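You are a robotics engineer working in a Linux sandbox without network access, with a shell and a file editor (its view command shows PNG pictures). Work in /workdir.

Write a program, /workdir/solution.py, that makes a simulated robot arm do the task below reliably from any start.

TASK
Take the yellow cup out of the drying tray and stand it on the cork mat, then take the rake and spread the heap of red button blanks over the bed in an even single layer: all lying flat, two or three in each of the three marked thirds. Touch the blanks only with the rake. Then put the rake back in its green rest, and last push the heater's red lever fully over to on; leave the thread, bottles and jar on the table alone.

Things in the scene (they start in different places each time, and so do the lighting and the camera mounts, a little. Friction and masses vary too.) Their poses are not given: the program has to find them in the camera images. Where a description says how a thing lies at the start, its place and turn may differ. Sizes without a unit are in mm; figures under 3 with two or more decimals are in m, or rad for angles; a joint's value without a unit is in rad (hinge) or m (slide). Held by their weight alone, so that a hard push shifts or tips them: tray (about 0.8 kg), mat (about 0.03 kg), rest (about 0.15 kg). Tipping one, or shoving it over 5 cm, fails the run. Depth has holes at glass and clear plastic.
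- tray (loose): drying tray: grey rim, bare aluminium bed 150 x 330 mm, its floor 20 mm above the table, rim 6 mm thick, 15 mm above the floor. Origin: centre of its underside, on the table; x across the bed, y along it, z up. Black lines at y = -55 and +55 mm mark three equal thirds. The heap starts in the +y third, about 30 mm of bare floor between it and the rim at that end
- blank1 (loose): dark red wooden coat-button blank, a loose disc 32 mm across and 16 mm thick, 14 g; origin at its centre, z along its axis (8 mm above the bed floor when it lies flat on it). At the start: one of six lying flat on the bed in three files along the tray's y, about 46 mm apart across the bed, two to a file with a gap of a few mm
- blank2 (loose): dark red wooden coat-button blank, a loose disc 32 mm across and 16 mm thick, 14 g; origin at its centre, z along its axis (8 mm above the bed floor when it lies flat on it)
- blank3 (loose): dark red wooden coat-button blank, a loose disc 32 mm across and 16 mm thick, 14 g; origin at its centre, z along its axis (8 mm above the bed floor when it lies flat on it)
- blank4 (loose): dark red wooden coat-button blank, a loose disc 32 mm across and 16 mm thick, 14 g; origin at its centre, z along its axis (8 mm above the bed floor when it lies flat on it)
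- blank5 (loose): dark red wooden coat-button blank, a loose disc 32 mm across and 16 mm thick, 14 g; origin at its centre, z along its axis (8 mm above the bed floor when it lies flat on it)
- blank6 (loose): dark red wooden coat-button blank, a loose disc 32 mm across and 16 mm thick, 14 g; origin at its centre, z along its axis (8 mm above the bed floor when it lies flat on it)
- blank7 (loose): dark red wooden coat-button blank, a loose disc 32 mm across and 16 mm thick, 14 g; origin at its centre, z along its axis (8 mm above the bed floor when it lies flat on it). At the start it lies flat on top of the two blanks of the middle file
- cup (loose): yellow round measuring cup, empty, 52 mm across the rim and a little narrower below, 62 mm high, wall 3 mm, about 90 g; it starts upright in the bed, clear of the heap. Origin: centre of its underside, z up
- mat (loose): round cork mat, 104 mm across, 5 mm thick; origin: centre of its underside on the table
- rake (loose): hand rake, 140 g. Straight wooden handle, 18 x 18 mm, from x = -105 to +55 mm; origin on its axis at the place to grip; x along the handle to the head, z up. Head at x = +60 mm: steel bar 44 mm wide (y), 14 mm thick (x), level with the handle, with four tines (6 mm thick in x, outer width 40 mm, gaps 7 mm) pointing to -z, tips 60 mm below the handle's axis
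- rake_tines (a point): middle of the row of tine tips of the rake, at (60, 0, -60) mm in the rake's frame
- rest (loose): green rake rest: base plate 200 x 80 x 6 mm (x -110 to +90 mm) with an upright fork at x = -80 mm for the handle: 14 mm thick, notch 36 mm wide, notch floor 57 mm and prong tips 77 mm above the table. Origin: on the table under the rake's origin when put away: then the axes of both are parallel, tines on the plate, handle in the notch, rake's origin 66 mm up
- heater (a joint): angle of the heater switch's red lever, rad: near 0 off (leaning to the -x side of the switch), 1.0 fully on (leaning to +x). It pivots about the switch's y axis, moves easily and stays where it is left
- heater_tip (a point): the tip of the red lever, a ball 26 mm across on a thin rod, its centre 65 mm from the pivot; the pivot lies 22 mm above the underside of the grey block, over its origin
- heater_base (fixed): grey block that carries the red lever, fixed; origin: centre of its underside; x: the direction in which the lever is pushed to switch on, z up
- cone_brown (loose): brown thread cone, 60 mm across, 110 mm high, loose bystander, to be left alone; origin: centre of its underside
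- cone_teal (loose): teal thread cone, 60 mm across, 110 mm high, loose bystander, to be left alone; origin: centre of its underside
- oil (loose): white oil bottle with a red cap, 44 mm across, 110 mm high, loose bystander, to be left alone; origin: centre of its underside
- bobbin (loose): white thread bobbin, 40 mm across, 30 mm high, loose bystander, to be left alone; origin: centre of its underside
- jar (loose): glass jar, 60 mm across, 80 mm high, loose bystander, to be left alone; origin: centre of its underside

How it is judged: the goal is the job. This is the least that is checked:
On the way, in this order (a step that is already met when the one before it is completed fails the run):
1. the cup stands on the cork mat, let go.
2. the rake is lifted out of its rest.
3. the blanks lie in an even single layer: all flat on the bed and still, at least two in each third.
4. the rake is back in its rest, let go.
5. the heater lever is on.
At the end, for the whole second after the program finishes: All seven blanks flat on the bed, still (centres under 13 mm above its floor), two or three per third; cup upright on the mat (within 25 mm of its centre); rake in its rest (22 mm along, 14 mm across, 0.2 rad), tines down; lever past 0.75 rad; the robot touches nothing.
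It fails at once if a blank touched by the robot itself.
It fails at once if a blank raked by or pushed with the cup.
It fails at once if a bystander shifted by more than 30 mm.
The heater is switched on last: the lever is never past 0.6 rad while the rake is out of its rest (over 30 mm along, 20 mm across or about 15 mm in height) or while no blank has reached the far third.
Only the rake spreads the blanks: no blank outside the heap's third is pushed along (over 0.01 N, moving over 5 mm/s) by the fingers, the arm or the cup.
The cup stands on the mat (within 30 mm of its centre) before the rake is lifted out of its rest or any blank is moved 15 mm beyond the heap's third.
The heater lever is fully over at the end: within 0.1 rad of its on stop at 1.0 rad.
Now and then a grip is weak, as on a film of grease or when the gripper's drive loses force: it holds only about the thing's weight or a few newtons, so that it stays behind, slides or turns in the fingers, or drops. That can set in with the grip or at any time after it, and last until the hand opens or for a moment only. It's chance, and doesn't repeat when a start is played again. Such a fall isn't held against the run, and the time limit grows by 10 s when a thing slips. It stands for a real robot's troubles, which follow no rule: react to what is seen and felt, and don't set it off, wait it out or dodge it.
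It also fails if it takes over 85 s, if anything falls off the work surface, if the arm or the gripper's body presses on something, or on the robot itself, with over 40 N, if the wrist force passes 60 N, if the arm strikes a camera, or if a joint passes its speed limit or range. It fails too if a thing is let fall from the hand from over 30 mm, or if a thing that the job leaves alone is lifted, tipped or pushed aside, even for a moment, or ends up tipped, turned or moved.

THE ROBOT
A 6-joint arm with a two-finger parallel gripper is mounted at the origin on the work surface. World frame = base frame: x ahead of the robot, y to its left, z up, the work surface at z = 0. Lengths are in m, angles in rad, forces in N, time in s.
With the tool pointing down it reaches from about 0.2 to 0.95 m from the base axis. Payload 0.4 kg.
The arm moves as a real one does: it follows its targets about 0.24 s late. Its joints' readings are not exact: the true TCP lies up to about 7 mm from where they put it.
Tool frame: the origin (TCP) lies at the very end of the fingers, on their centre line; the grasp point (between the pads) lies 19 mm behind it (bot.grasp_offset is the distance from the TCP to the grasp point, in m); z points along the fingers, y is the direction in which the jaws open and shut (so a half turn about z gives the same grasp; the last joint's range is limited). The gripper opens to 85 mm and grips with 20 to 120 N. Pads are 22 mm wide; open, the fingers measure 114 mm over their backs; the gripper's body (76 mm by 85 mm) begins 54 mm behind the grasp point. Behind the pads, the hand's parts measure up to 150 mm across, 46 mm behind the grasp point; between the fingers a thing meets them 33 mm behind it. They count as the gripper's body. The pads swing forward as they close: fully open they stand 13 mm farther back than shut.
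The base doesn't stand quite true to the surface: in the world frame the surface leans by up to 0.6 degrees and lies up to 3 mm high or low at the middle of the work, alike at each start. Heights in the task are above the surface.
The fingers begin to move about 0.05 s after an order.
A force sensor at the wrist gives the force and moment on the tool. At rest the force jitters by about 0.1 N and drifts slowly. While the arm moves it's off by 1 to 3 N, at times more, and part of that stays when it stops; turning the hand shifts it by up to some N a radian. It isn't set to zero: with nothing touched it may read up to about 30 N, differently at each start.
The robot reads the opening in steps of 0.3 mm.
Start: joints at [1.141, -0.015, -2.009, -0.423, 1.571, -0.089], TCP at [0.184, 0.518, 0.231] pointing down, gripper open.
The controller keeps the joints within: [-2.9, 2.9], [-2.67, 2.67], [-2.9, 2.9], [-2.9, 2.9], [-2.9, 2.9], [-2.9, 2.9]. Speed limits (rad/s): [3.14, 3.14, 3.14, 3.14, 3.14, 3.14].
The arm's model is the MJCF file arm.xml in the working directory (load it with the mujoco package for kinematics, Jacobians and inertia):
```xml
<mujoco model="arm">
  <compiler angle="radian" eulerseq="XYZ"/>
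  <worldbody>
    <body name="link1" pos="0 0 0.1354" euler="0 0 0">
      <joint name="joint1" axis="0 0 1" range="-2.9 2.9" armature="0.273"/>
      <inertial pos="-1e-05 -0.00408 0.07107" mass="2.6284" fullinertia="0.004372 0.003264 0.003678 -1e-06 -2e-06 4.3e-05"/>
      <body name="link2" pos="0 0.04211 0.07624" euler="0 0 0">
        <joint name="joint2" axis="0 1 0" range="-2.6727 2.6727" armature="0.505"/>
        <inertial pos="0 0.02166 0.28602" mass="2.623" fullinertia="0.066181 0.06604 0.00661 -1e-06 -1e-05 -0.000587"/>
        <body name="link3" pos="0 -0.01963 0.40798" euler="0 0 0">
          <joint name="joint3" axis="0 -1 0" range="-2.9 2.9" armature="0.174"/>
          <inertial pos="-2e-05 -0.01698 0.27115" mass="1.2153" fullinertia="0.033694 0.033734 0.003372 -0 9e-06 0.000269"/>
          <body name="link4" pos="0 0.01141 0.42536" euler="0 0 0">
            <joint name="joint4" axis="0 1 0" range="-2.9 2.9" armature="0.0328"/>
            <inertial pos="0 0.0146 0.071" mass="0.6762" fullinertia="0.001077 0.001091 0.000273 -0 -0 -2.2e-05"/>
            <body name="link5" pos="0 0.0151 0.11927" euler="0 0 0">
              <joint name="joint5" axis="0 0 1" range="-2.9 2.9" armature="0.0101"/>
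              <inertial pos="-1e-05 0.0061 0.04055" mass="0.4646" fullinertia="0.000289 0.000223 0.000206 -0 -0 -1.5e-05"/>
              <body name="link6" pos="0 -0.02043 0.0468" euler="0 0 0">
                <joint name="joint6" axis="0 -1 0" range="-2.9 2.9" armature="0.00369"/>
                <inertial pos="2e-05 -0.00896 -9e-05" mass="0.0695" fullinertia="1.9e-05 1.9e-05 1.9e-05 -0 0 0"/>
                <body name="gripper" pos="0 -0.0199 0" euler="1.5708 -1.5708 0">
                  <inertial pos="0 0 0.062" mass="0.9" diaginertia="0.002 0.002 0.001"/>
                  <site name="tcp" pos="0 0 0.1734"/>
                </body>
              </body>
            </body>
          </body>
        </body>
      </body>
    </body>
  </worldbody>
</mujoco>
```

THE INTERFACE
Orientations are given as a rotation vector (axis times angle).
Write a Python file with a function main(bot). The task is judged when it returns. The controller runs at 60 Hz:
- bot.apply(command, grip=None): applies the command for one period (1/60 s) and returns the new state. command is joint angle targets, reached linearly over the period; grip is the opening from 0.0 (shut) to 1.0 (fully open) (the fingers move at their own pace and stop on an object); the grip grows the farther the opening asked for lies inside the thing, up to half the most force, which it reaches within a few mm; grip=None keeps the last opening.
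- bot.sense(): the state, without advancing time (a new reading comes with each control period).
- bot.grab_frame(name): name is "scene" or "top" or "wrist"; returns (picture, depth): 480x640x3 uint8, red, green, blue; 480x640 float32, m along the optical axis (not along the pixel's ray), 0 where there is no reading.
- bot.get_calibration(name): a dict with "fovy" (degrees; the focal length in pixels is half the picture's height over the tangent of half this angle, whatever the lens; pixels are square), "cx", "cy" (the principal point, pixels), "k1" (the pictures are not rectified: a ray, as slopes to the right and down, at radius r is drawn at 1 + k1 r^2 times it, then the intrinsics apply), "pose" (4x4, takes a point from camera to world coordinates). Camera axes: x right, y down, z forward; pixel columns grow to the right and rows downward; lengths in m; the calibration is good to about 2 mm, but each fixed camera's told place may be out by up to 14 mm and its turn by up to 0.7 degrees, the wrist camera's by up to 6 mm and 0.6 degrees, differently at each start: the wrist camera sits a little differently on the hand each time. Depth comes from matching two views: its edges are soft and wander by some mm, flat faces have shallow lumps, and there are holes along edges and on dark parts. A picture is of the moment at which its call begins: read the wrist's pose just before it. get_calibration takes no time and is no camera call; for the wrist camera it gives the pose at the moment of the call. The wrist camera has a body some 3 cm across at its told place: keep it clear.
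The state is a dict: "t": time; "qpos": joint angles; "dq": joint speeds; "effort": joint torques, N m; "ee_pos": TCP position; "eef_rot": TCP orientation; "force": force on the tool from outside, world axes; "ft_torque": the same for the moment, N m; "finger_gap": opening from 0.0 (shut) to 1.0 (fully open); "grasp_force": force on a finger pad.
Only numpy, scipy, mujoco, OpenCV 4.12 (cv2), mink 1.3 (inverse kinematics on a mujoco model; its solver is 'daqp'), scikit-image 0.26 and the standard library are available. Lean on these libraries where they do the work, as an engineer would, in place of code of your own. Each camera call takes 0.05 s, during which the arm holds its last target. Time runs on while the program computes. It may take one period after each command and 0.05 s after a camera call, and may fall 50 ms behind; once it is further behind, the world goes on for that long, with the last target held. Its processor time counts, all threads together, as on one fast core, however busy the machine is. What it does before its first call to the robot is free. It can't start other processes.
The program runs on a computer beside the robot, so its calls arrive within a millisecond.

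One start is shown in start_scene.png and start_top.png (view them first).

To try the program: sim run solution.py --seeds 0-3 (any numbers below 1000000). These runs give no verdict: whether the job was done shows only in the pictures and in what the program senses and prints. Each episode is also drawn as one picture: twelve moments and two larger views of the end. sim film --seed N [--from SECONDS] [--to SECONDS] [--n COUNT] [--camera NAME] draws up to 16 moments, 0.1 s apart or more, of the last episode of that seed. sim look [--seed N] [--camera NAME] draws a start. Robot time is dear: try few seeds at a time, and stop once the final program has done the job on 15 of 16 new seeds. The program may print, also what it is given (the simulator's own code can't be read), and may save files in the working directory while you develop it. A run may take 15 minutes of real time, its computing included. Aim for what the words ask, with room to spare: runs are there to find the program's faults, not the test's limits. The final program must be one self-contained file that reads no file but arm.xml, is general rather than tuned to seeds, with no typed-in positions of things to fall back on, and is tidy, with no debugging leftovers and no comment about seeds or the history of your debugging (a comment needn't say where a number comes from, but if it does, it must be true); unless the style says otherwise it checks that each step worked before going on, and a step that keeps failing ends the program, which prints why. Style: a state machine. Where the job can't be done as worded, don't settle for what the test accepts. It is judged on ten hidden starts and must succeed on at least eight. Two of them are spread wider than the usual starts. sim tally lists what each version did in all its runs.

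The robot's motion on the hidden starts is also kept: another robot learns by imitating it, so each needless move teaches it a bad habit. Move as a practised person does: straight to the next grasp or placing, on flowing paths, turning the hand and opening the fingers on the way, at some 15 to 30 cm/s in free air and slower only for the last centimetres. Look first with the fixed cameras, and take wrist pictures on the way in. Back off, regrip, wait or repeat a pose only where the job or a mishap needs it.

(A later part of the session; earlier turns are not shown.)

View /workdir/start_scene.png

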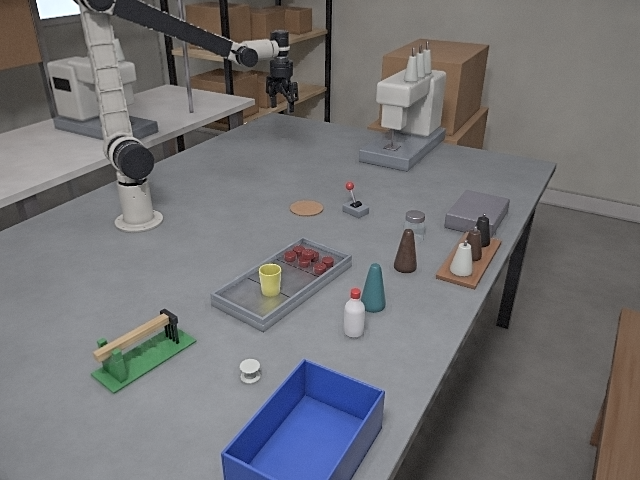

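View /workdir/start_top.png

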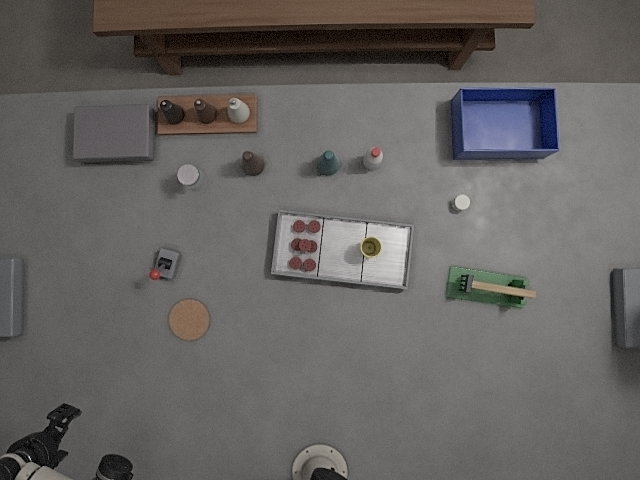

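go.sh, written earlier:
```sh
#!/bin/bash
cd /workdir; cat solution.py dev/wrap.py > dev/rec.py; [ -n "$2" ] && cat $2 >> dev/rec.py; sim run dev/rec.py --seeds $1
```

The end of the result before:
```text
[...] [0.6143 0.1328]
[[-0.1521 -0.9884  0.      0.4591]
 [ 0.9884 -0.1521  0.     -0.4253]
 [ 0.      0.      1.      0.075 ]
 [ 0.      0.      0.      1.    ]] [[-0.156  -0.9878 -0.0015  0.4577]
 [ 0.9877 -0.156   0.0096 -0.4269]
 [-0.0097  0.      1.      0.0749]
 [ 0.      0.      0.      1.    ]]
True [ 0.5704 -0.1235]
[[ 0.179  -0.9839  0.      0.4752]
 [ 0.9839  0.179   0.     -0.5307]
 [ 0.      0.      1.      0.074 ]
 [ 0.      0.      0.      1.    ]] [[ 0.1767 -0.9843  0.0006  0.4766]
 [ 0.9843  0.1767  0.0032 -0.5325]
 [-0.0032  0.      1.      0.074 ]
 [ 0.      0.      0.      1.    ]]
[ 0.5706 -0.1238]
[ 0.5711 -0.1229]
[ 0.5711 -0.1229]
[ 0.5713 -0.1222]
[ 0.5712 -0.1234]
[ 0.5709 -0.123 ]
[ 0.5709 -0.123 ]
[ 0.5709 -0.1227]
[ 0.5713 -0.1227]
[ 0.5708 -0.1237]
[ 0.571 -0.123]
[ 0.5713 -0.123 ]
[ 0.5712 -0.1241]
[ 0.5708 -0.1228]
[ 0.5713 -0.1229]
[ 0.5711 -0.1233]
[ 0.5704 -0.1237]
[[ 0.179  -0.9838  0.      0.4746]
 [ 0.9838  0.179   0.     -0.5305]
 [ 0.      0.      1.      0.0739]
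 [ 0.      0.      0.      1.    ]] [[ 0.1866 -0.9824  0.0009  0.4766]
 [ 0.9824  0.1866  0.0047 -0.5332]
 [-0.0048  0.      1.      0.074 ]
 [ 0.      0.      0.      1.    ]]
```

```bash
cd /workdir; cat > dev/ed.py <<'E'
s=open('/workdir/solution.py').read()
def rep(a,b):
    global s
    assert s.count(a)==1,(s.count(a),a); s=s.replace(a,b)
def between(a,b,new):
    global s
    i=s.index(a);j=s.index(b,i);s=s[:i]+new+s[j:]
def save(): open('/workdir/solution.py','w').write(s)
E
PYTHONPATH=dev python3 - <<'E'
from ed import *
between('    def ease_off(self','    def steer(','''    @staticmethod
    def is_lift(move):
        return move.delta[2] > np.hypot(*move.delta[:2]) + 1e-4

    def ease_off(self):
        """Let the moves under way slow to a stop from here on and drop those not begun; lifts go on."""
        spans = [(m, m.cruise if self.is_lift(m) else min(self.clock - m.start, m.cruise)) for m in self.moves]
        self.moves = [m._replace(cruise=t, delta=m.delta * t / m.cruise) for m, t in spans if t > 1e-6]

''')
between('        rising = arm.goal[2]','        if arm.goal[2] > goal[2] + 1e-6','''        arm.ease_off()
        safe = self.table + self.obstacles.safe_height(arm.goal, goal, load)
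        if safe > arm.goal[2] + 0.006:
            arm.move(raised(arm.goal, safe), 0.2, overlap=np.inf)
        lifting = any(map(arm.is_lift, arm.moves))
        height = safe if safe > goal[2] + 0.006 else goal[2]
        arm.move(raised(goal, height), overlap=0.3 if lifting else np.inf, ramp=0.45)
''')
rep('if arm.goal[2] > goal[2] + 1e-6:','if height > goal[2]:')
rep('''        in_line = distance(arm.pose, goal) < 0.007 and abs(arm.pose[3] - goal[3]) < 0.15
        if in_line:''','''        if all(distance(hand, goal) < 0.007 and abs(hand[3] - goal[3]) < 0.15 for hand in (arm.pose, arm.goal)):''')
save()
E
dev/go.sh 3-5
```

```text
seed 3: ran (1.52 s, 0.07 s of it while the program computed)
  peaks (forces smoothed over 0.04 s; joint_speed as a share of its limit): {'wrist_N': 0.01, 'joint_speed': 0.0}
  printed:
    Stopped: the cup is not in sight.
    
    done at 0.1 /workdir/data/r25310_211.pkl
seed 4: stopped at 33.48 s: the program stopped with an error, or used up its computing time (33.48 s, 0.07 s of it while the program computed)
  peaks (forces smoothed over 0.04 s; joint_speed as a share of its limit): {'wrist_N': 12.8, 'joint_speed': 0.42}
  printed:
    Traceback (most recent call last):
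      File "/workdir/dev/rec.py", line 1367, in main
        _pk.dump((r.log,[(n,s,c,i,(d*2e4).clip(0,65535).astype(np.uint16)) for n,s,c,i,d in r.fr]),open(name,'wb'))
        ~~~~~~~~^^^^^^^^^^^^^^^^^^^^^^^^^^^^^^^^^^^^^^^^^^^^^^^^^^^^^^^^^^^^^^^^^^^^^^^^^^^^^^^^^^^^^^^^^^^^^^^^^^^
    OSError: [Errno 27] File too large
      15.8 stroke [[-44, 146], [-41, 106], [-37, -66]] 0.006 flat [[-44, 78], [46, 80], [47, 116], [-46, 116], [0, 116], [2, 82]] proud [([-2.0, 95.0], None)]
      19.5 stroke [[-2, 136], [-2, 17]] 0.0215 flat [[46, 78], [46, 116], [0, 116], [2, 79], [-36, -86], [-44, -117]] proud [([-2.0, 94.0], None)]
      21.7 stroke [[46, 146], [42, 106], [38, 39]] 0.006 flat [[46, 78], [0, 116], [3, 80], [48, 116], [-4, 13], [-36, -85], [-44, -117]] proud []
      24.3 return [[-37, -117], [-36, -86], [44, -14], [-3, 14], [42, 18], [2, 80], [0, 116]]
    approach_tray 0.0, take_cup 2.9, grip_cup 3.3, place_cup 4.8, leave_cup 8.5, take_rake 8.8, grip_rake 12.2, lift_rake 13.6, survey 13.8, survey 18.3, survey 20.9, survey 23.5, leave_rake 26.8, switch_on 27.1
    done at 33.4 /workdir/data/r25366_212.pkl
seed 5: stopped at 31.32 s: the program stopped with an error, or used up its computing time (31.32 s, 0.06 s of it while the program computed)
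  peaks (forces smoothed over 0.04 s; joint_speed as a share of its limit): {'wrist_N': 14.93, 'joint_speed': 0.46}
  printed:
    Exception ignored in: <_io.BufferedWriter name='/workdir/data/r25364_215.pkl'>
    Traceback (most recent call last):
      File "/workdir/dev/rec.py", line 1367, in main
        _pk.dump((r.log,[(n,s,c,i,(d*2e4).clip(0,65535).astype(np.uint16)) for n,s,c,i,d in r.fr]),open(name,'wb'))
    OSError: [Errno 27] File too large
    Traceback (most recent call last):
      File "/workdir/dev/rec.py", line 1367, in main
        _pk.dump((r.log,[(n,s,c,i,(d*2e4).clip(0,65535).astype(np.uint16)) for n,s,c,i,d in r.fr]),open(name,'wb'))
        ~~~~~~~~^^^^^^^^^^^^^^^^^^^^^^^^^^^^^^^^^^^^^^^^^^^^^^^^^^^^^^^^^^^^^^^^^^^^^^^^^^^^^^^^^^^^^^^^^^^^^^^^^^^
    OSError: [Errno 27] File too large
      14.5 stroke [[-46, 144], [-39, 104], [-36, -66]] 0.006 flat [[-48, 114], [46, 80], [-48, 80], [46, 114], [0, 116], [0, 79]] proud [([4.0, 93.0], None)]
      18.1 stroke [[4, 135], [4, 16]] 0.0215 flat [[-59, -112], [46, 80], [46, 114], [0, 115], [-42, -84], [0, 78]] proud [([4.0, 93.0], None)]
      20.4 stroke [[46, 144], [46, 104], [42, 39]] 0.006 flat [[-59, -112], [46, 80], [0, 115], [8, 34], [46, 114], [0, 78], [-43, -83]] proud []
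      22.9 return [[-59, -112], [-42, -84], [50, -13], [44, 18], [7, 32], [0, 78], [0, 115]]
    approach_tray 0.0, take_cup 2.6, grip_cup 2.6, place_cup 4.1, leave_cup 7.2, take_rake 7.5, grip_rake 10.5, lift_rake 11.8, survey 12.1, survey 16.9, survey 19.6, survey 22.1, leave_rake 25.7, switch_on 26.0
    done at 31.2 /workdir/data/r25364_215.pkl
seed 4 drawn, picture: /workdir/pics/film_11_4.png
seed 5 drawn, picture: /workdir/pics/film_11_5.png
3 run
```

```bash
cd /workdir; rm data/r25366* data/r25364*; python3 - <<'E'
w=open('dev/wrap.py').read()
w=w.replace("(n,s,c,i,(d*2e4).clip(0,65535).astype(np.uint16))","(n,s,c,i[::1+(n=='wrist'),::1+(n=='wrist')].copy(),(d*2e4).clip(0,65535).astype(np.uint16)[::1+(n=='wrist'),::1+(n=='wrist')].copy())")
open('dev/wrap.py','w').write(w)
o=open('dev/off.py').read()
o=o.replace("    cam=S","    if d.shape[0]==240: d=d.repeat(2,0).repeat(2,1);im=im.repeat(2,0).repeat(2,1)\n    cam=S")
open('dev/off.py','w').write(o)
E
cat > dev/t5.py <<'E'
from off import *
log,fr=load('r25310');p=pic(*[fr[0][i] for i in (0,2,3,4)])
print(p.plane,p.yellow.sum(),[b.sum() for b in p.blobs(p.yellow,10)],np.percentile(p.height[p.valid&(abs(p.height)<.1)],[5,25,50,75]))
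z=cv2.applyColorMap(np.clip((p.height+.02)/.12*255,0,255).astype(np.uint8),cv2.COLORMAP_TURBO);z[~p.valid]=0
m=np.zeros((480,640,3),np.uint8);m[p.red]=(0,0,255);m[p.tan]=(0,128,255);m[p.yellow]=(0,255,255);m[p.green]=(0,255,0)
cv2.imwrite('/workdir/pics/a.png',np.hstack([fr[0][3][...,::-1],z,m]))
E
python3 dev/t5.py
```

View /workdir/pics/a.png

```text
[ 0.0008 -0.0114  0.0139] 17 [] [-0.0052 -0.0021  0.0003  0.0031]
```

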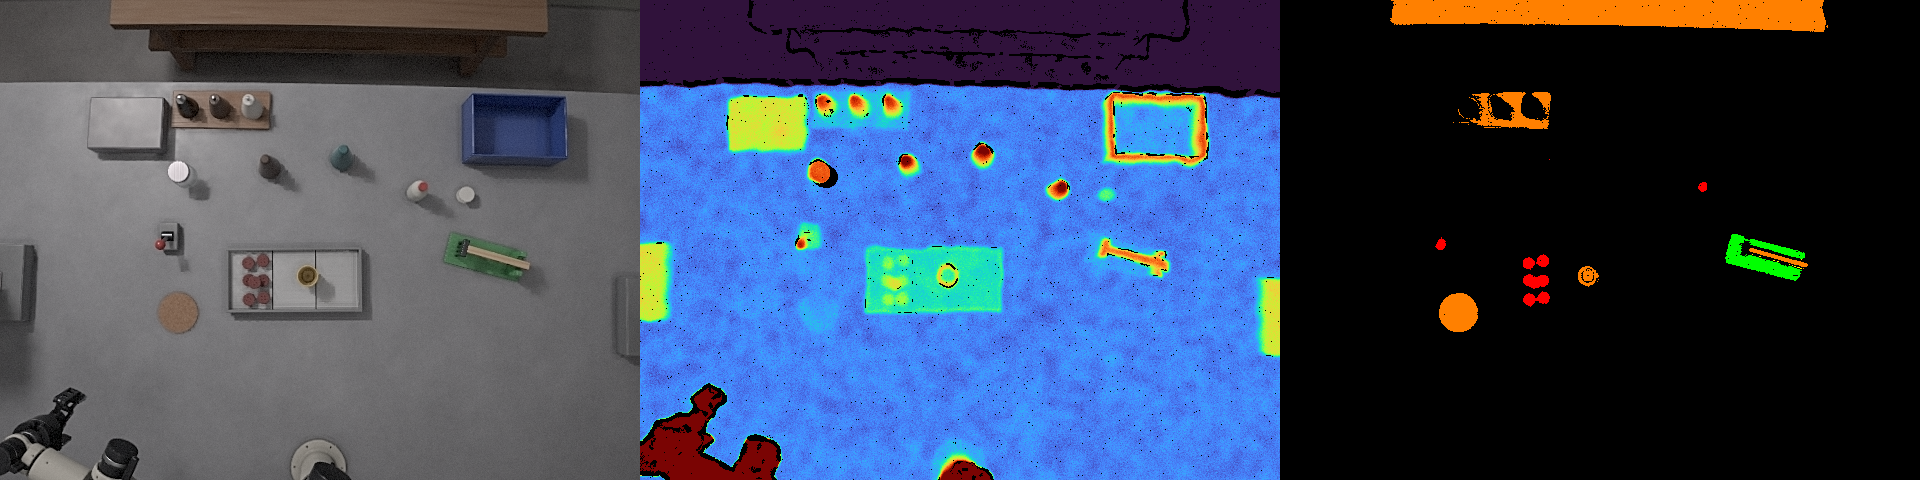

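```bash
cd /workdir; mkdir -p looks; rm pics/look_*; time (for s in $(seq 100 179); do f=$(sim look --seed $s --camera top | sed 's/picture: //'); mv $f looks/$s.png; done); cat > dev/t6.py <<'E'
import cv2,numpy as np,glob
rows={};crops=[]
for f in sorted(glob.glob('looks/*.png')):
    im=cv2.imread(f);h=cv2.cvtColor(im,cv2.COLOR_BGR2HSV);H=(h[...,0].astype(int)+30)%180-30;Sa=h[...,1];V=h[...,2]
    m=(Sa>45)&(V>45);m[:150]=0;m[400:]=0
    g=(m&(H>40)&(H<85));w=m&(H<40)
    n,l,st,ce=cv2.connectedComponentsWithStats(g.astype(np.uint8));i=st[1:,4].argmax()+1;out={'rest':l==i};rc=ce[i]
    n,l,st,ce=cv2.connectedComponentsWithStats(cv2.morphologyEx(w.astype(np.uint8),cv2.MORPH_OPEN,np.ones((2,2))))
    bl=np.zeros_like(m)
    for i in range(1,n):
        a=st[i,4];k=l==i
        if a<30:continue
        hh=np.median(H[k])
        if a>900 and 34<st[i,2]<48 and 34<st[i,3]<48 and hh>5: out['mat']=k
        elif np.hypot(*(ce[i]-rc))<35 and a>150: out['handle']=k
        elif 18<st[i,2]<28 and 18<st[i,3]<28 and hh>13 and a>200: out['cup']=k
        elif hh<6 and a>150 and np.median(V[k])>70: bl|=k
        elif hh<6 and a<130 and ce[i][0]<260 and np.median(Sa[k])>90: out['ball']=k
    out['blank']=bl
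    for k,v in out.items():
        if v.any(): rows.setdefault(k,[]).append([np.median(H[v]),np.median(Sa[v]),np.median(V[v]),np.percentile(Sa[v],15)])
    t=im[330:420,200:440].reshape(-1,3).astype(float);t=np.median(t,0);rows.setdefault('table',[]).append([t[2]/t[1]*100,t[0]/t[1]*100,t[1],0])
for k,v in rows.items():
    v=np.array(v);print(k,len(v),[np.percentile(v[:,j],[0,5,50,95,100]).round().tolist() for j in range(4)])
E
python3 dev/t6.py
```

```text
rest 80 [[60.0, 61.0, 63.0, 65.0, 65.0], [49.0, 53.0, 71.0, 83.0, 85.0], [67.0, 78.0, 103.0, 123.0, 130.0], [47.0, 48.0, 58.0, 64.0, 65.0]]
handle 77 [[13.0, 15.0, 17.0, 19.0, 19.0], [52.0, 54.0, 63.0, 69.0, 74.0], [125.0, 137.0, 157.0, 181.0, 199.0], [44.0, 45.0, 52.0, 57.0, 59.0]]
cup 80 [[17.0, 18.0, 21.0, 26.0, 26.0], [66.0, 82.0, 111.0, 127.0, 137.0], [84.0, 90.0, 100.0, 114.0, 119.0], [49.0, 50.0, 53.0, 56.0, 60.0]]
mat 80 [[11.0, 12.0, 13.0, 14.0, 15.0], [71.0, 78.0, 85.0, 91.0, 95.0], [113.0, 118.0, 140.0, 158.0, 177.0], [59.0, 60.0, 65.0, 70.0, 72.0]]
ball 65 [[-1.0, -1.0, 0.0, 1.0, 1.0], [92.0, 93.0, 108.0, 116.0, 120.0], [102.0, 106.0, 118.0, 138.0, 146.0], [39.0, 41.0, 46.0, 49.0, 51.0]]
blank 79 [[-1.0, -1.0, 0.0, 1.0, 2.0], [58.0, 63.0, 84.0, 92.0, 93.0], [91.0, 93.0, 101.0, 112.0, 117.0], [48.0, 49.0, 54.0, 61.0, 70.0]]
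table 80 [[98.0, 99.0, 102.0, 104.0, 105.0], [96.0, 97.0, 100.0, 102.0, 103.0], [109.0, 110.0, 116.0, 133.0, 138.0], [0.0, 0.0, 0.0, 0.0, 0.0]]

real	2m22.739s
user	0m2.214s
sys	0m0.650s
```

```bash
cd /workdir; PYTHONPATH=dev python3 - <<'E'
from ed import *
between('        hue, self.saturation, self.value =','    def fit_table','''        rgb = np.ascontiguousarray(rgb)
        grey = np.median(rgb[::4, ::4][self.between(-0.003, 0.003)[::4, ::4]], axis=0)     # of the table
        balanced = cv2.transform(rgb, np.diag(grey.mean() / grey))
        self.hue, saturation, self.value = cv2.split(cv2.cvtColor(balanced, cv2.COLOR_RGB2HSV))
        self.coloured = (saturation > 34) & (saturation * self.value.astype(np.uint16) > 14 * 255)
        hue, coloured = self.hue, self.valid & self.coloured
        self.red = coloured & ((hue <= 5) | (hue >= 170))
        self.tan = coloured & (hue >= 8) & (hue <= 25) & (self.value > 60)
        self.yellow = coloured & (hue >= 14) & (hue <= 36)      # overlaps tan: shape tells them apart
        self.green = coloured & (hue >= 48) & (hue <= 80)

''')
rep("& (picture.saturation < 50)]","& ~picture.coloured]")
between('def find_cup(','    top = np.percentile(points[:, 2], 98)','''def find_cup(picture, near):
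    """Centre of the rim of an upright cup, or None."""
    mask = picture.yellow & picture.between(0.012, 0.1)
    patches = picture.blobs(mask & picture.near(near, 0.075), 200)
    if not patches:
        return None
    points = picture.xyz[mask & picture.near(np.median(picture.xyz[patches[0]], axis=0), 0.045)]
''')
between('def locate_cup(','def locate_mat(','''def locate_cup(picture):
    """The yellowest of the compact things that stand up from the table within reach."""
    cups = []
    for patch in picture.blobs(picture.yellow & picture.between(0.012, 0.12) & picture.near((0, 0), 0.95), 80):
        points = picture.xyz[patch].astype(float)
        centre = np.median(points, axis=0)[:2]
        if 0.015 < np.percentile(distance(points, centre), 85) < 0.04 and picture.height[patch].max() > 0.04:
            cups.append((np.median(picture.hue[patch]), tuple(centre)))
    if not cups:
        raise Failure("the cup is not in sight")
    return np.array(max(cups)[1])


''')
rep("def locate_lever(picture):","def locate_lever(picture, bed):")
between("    balls = [np.median","    if not balls:",'''    balls = [np.median(picture.xyz[patch], axis=0)[:2].astype(float)
             for patch in picture.blobs(picture.red & picture.between(0.055, 0.125), 25)]
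    balls = [ball for ball in balls if box_distance(bed.to_tray(ball), BED_HALF) > 0]
''')
rep("locate_lever(view)","locate_lever(view, self.bed)")
rep("picture.xyz[picture.yellow & picture.near(hand[:2, 3], 0.05)]","picture.xyz[picture.yellow & picture.between(0.012, 0.3) & picture.near(hand[:2, 3], 0.04)]")
save()
E
cat >> dev/t6.py <<'E'
fs=sorted(glob.glob('looks/*.png'))
for k,j in(('rest',1),('cup',0),('cup',1),('mat',1),('cup',2)): print(k,j,[fs[i] for i in np.argsort(np.array(rows[k])[:,j])[:3]])
ims=[cv2.imread(f)[110:400,90:590] for f in fs]
for k in range(2): cv2.imwrite(f'pics/m{k}.png',np.vstack([np.hstack([cv2.resize(x,None,fx=.76,fy=.76,interpolation=cv2.INTER_AREA) for x in ims[k*40+i*5:k*40+i*5+5]]) for i in range(8)]))
E
python3 dev/t6.py | tail -5
```

View /workdir/pics/m0.png

View /workdir/pics/m1.png

```text
rest 1 ['looks/173.png', 'looks/176.png', 'looks/124.png']
cup 0 ['looks/126.png', 'looks/176.png', 'looks/118.png']
cup 1 ['looks/177.png', 'looks/171.png', 'looks/151.png']
mat 1 ['looks/158.png', 'looks/151.png', 'looks/172.png']
cup 2 ['looks/128.png', 'looks/176.png', 'looks/147.png']
```

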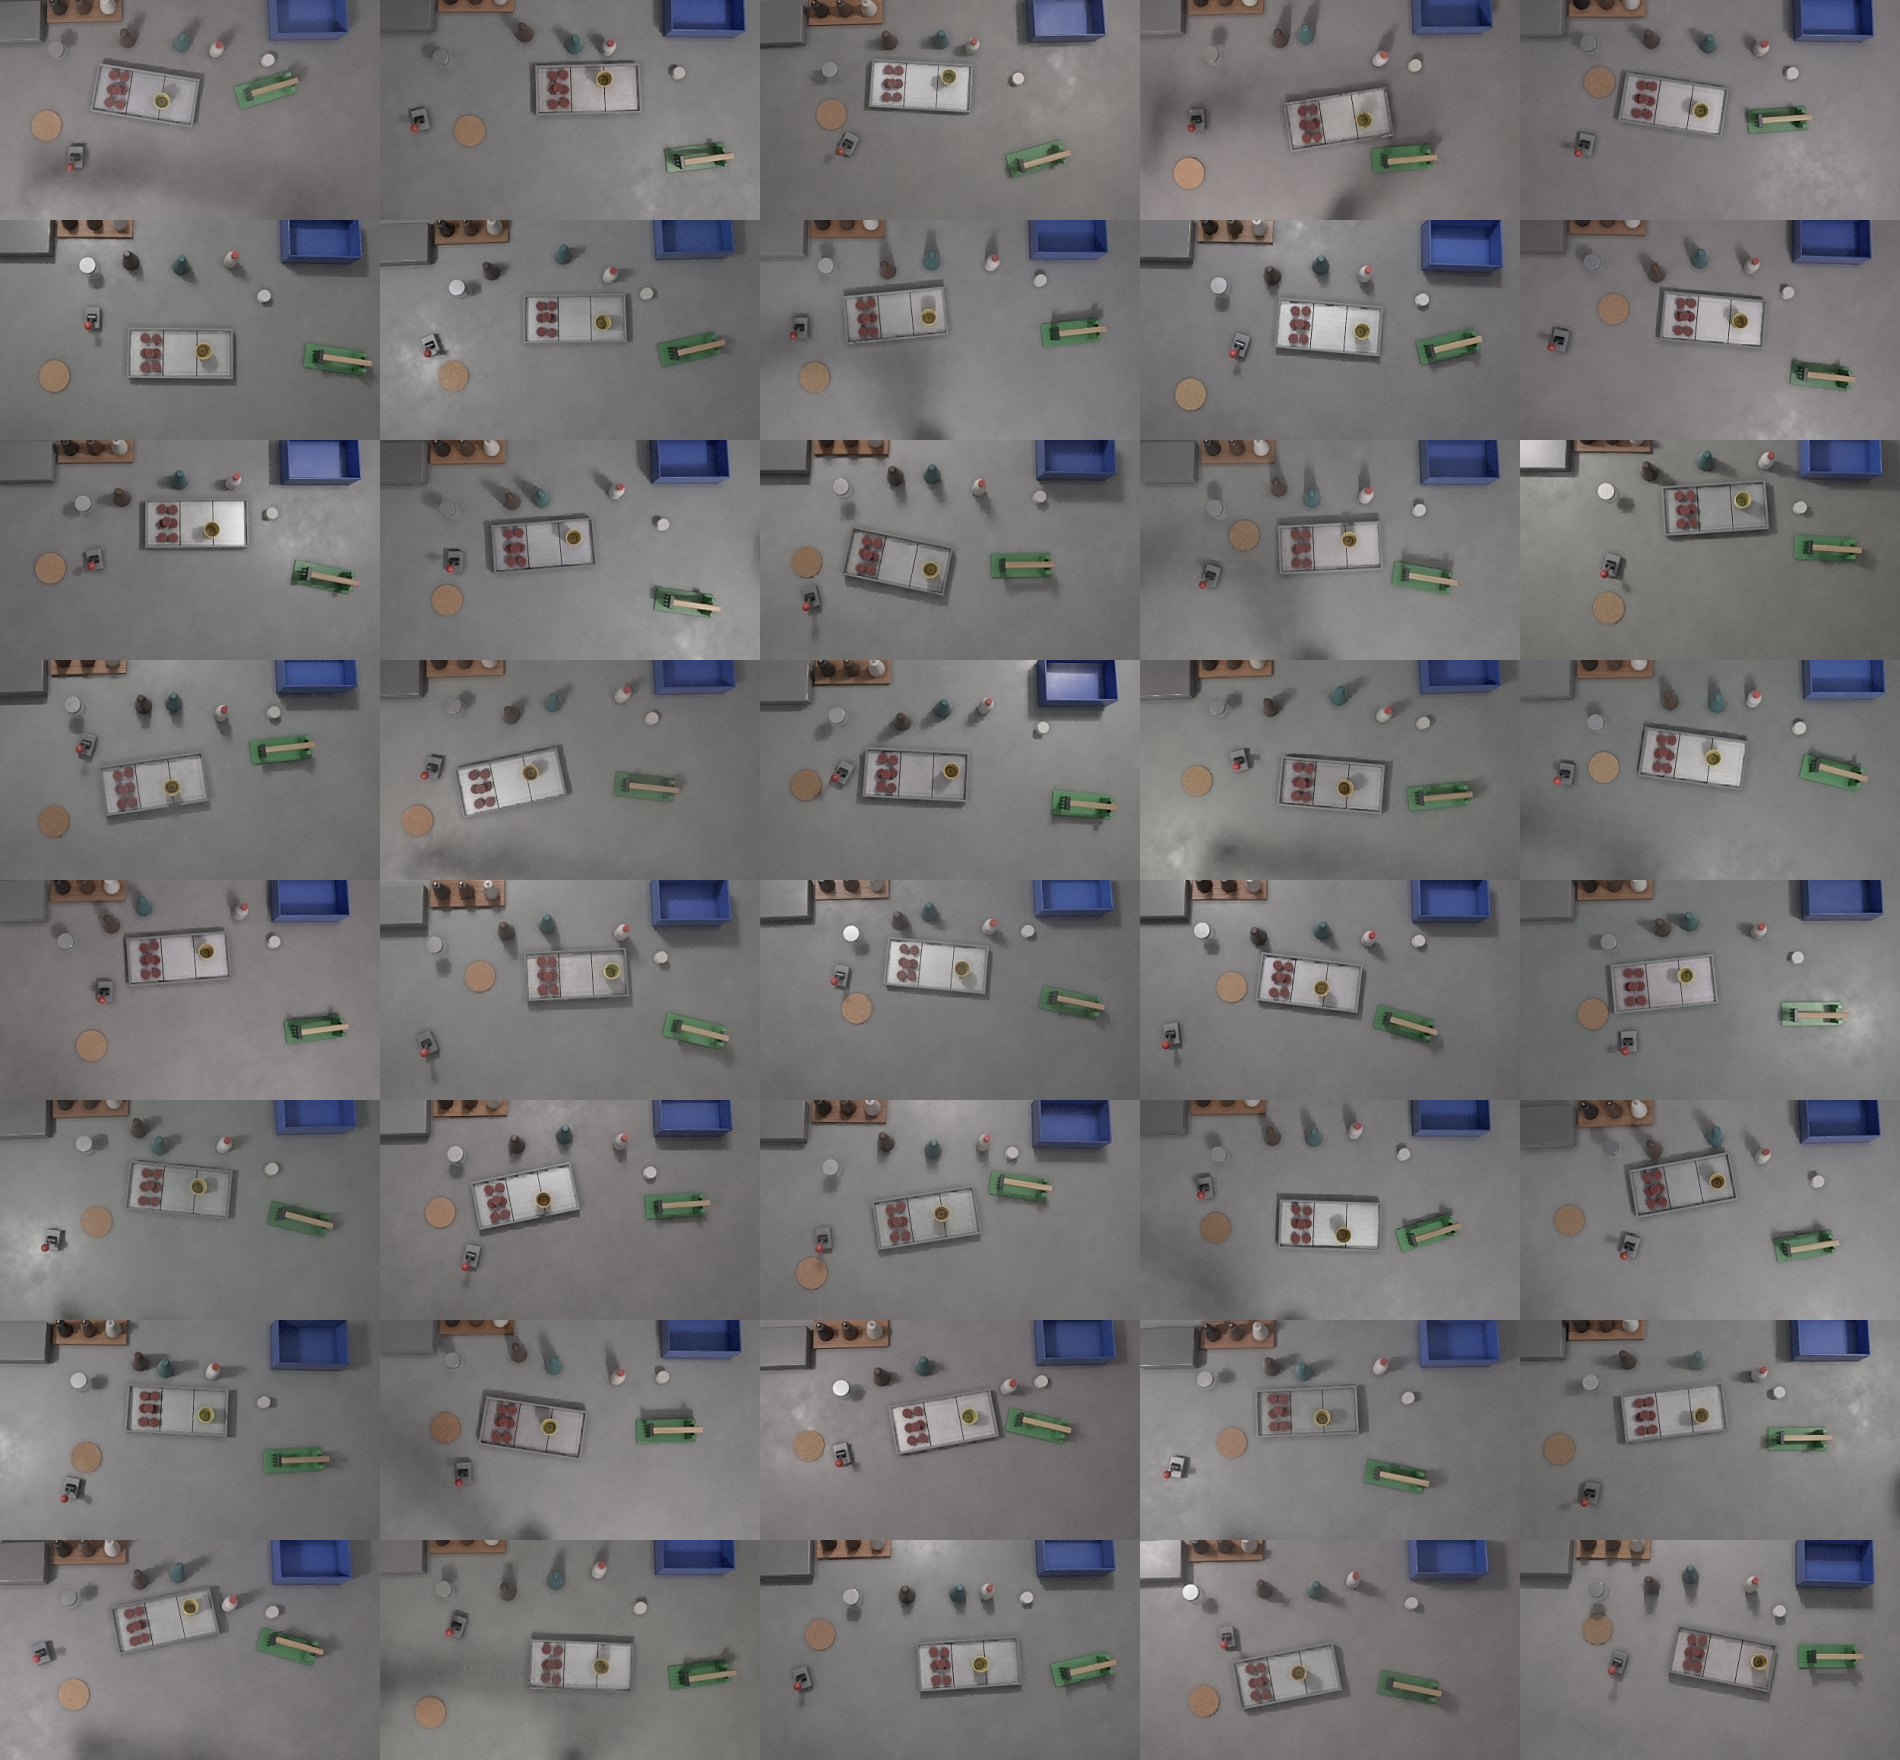

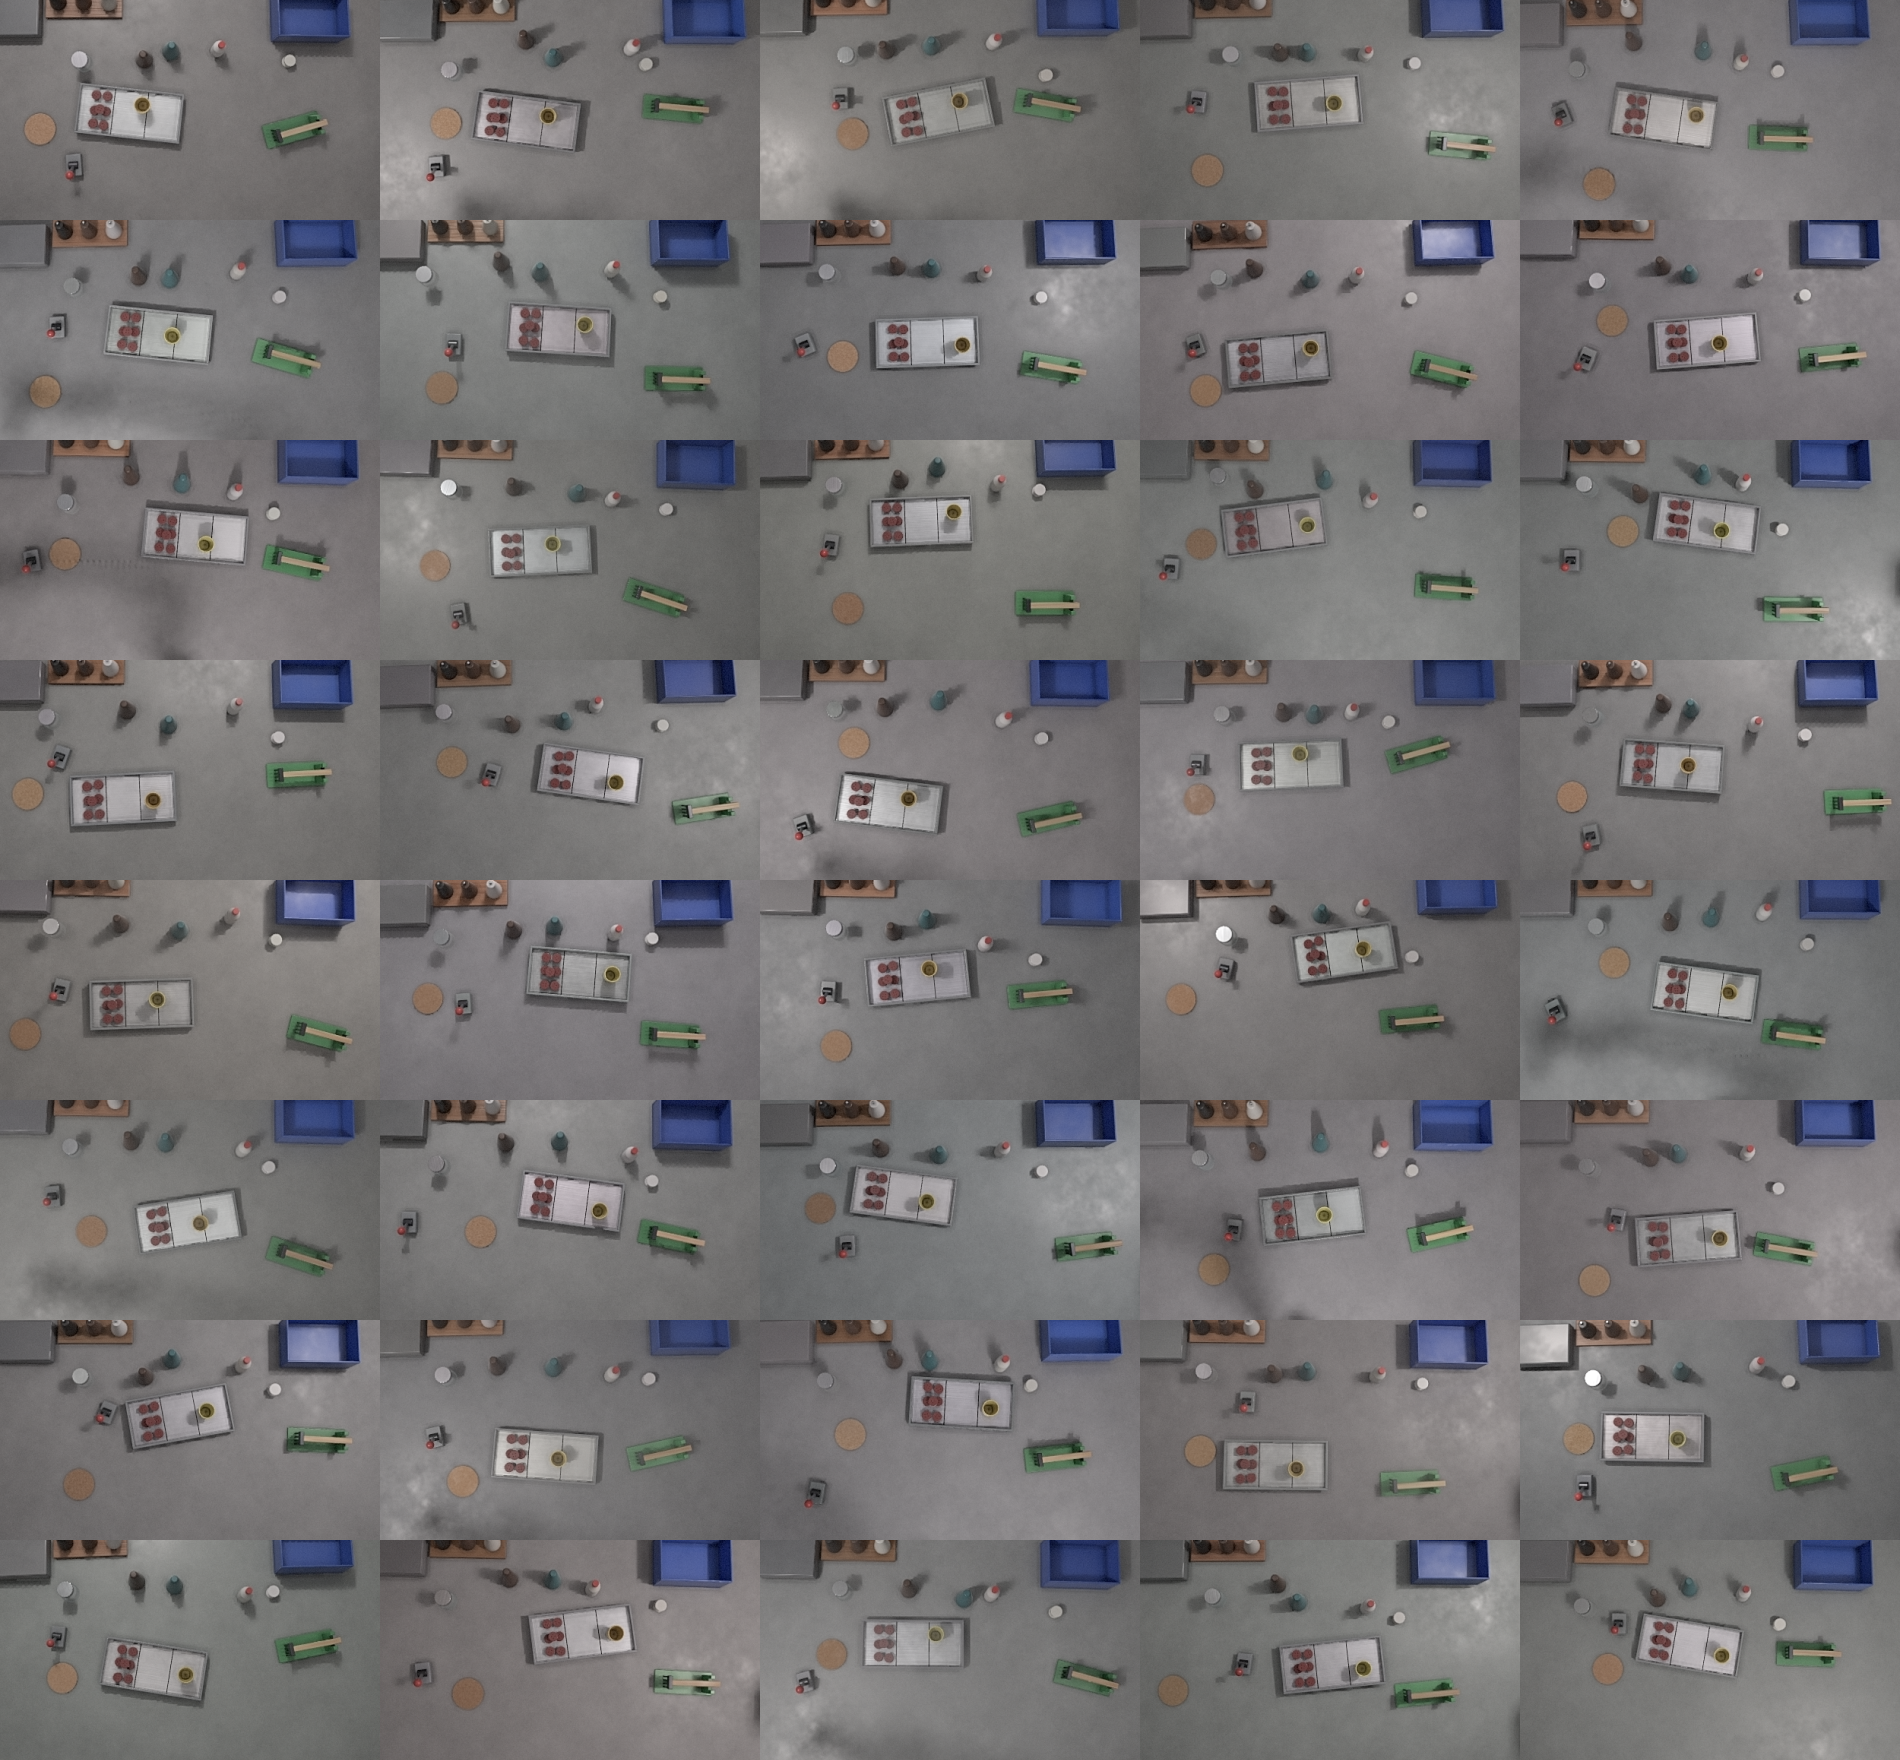

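```bash
cd /workdir; PYTHONPATH=dev python3 - <<'E'
from ed import *
rep('''picture.near(ball, 0.06) & ~picture.near(ball, 0.025)]
''','''picture.near(ball, 0.06) & ~picture.near(ball, 0.025)]
    block = block[box_distance(bed.to_tray(block), BED_HALF) > 0.018]
''')
save()
E
rm data/p*; sed -i 's/^    print.*//; /top2/d' dev/probe.py; sim run dev/probe.py --seeds 103,117,124,126,135,151,163,170,173,176,177 | tail -3
cat > dev/t7.py <<'E'
from off import *
ims=[]
for f in sorted(glob.glob('/workdir/data/p*.pkl')):
    d=pickle.load(open(f,'rb'));p=pic('top',*d['top']);im=d['top'][1][...,::-1].copy()
    m=np.zeros((480,640,3),np.uint8);m[p.red]=(0,0,255);m[p.tan]=(0,128,255);m[p.yellow&~p.tan]=(0,255,255);m[p.green]=(0,255,0)
    def px(x,h=0):
        r,c,_=p.pixels(np.r_[x[:2],p.table_z(x)+h]);return int(c),int(r)
    try:
        cup,mat,rake=S.locate_cup(p),S.locate_mat(p),S.locate_rake(p);bed=S.Bed(*S.locate_tray(p));ball,fw=S.locate_lever(p,bed)
        cv2.circle(im,px(cup,.06),2,(255,0,0),-1);cv2.circle(im,px(mat),2,(255,0,0),-1);cv2.arrowedLine(im,px(rake[:3,3],.07),px(S.transform(rake,S.TINES),.07),(255,0,0));cv2.arrowedLine(im,px(ball),px(ball+.1*fw),(255,0,0))
        cv2.polylines(im,[np.array([px(bed.to_world(S.BED_HALF*k),.03) for k in((1,1),(1,-1),(-1,-1),(-1,1))])],False,(255,0,0))
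        sc=pic('scene',*d['scene'])
        for fn,ref in((S.locate_cup,cup),(lambda q:S.locate_rake(q)[:2,3],rake[:2,3])):
            try: print(fn(sc)-ref,end=' ')
            except S.Failure as e: print(e,end=' ')
    except S.Failure as e: print(f,e)
    w=pic('wrist',*d['wrist']);S.calibrate_on_fingers(w,hand(d['s']),.085);print(w.camera.correction)
    ims.append(np.hstack([im[120:380,100:590],m[120:380,100:590]]))
if len(ims)%2: ims.append(ims[0]*0)
cv2.imwrite('/workdir/pics/a.png',np.vstack([np.hstack(ims[i:i+2]) for i in range(0,len(ims),2)]))
E
python3 dev/t7.py
```

View /workdir/pics/a.png

```text
seed 177: ran (1.45 s)
  peaks (forces smoothed over 0.04 s; joint_speed as a share of its limit): {'wrist_N': 0.01, 'joint_speed': 0.0}
11 run
[-0.0005 -0.0354] the rake is not in sight [-0.0029 -0.0022 -0.0007]
[ 0.005  -0.0005] the rake is not in sight [-0.0009 -0.0009 -0.0003]
the cup is not in sight the rake is not in sight [0.0029 0.0012 0.0004]
[ 0.01   -0.0113] the rake is not in sight [ 0.0027 -0.001  -0.0003]
[0.0025 0.0065] the rake is not in sight [ 0.0012 -0.0015 -0.0005]
the cup is not in sight the rake is not in sight [-0.0024 -0.0025 -0.0008]
[-0.0141  0.0005] the rake is not in sight [-0.0045 -0.0016 -0.0005]
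[-0.0237 -0.0218] the rake is not in sight [-0.0018  0.0021  0.0007]
[0.0144 0.0049] the rake is not in sight [ 0.0017 -0.0009 -0.0003]
the cup is not in sight the rake is not in sight [-0.0007 -0.0035 -0.0011]
the cup is not in sight the rake is not in sight [-0.0005  0.0021  0.0007]
```

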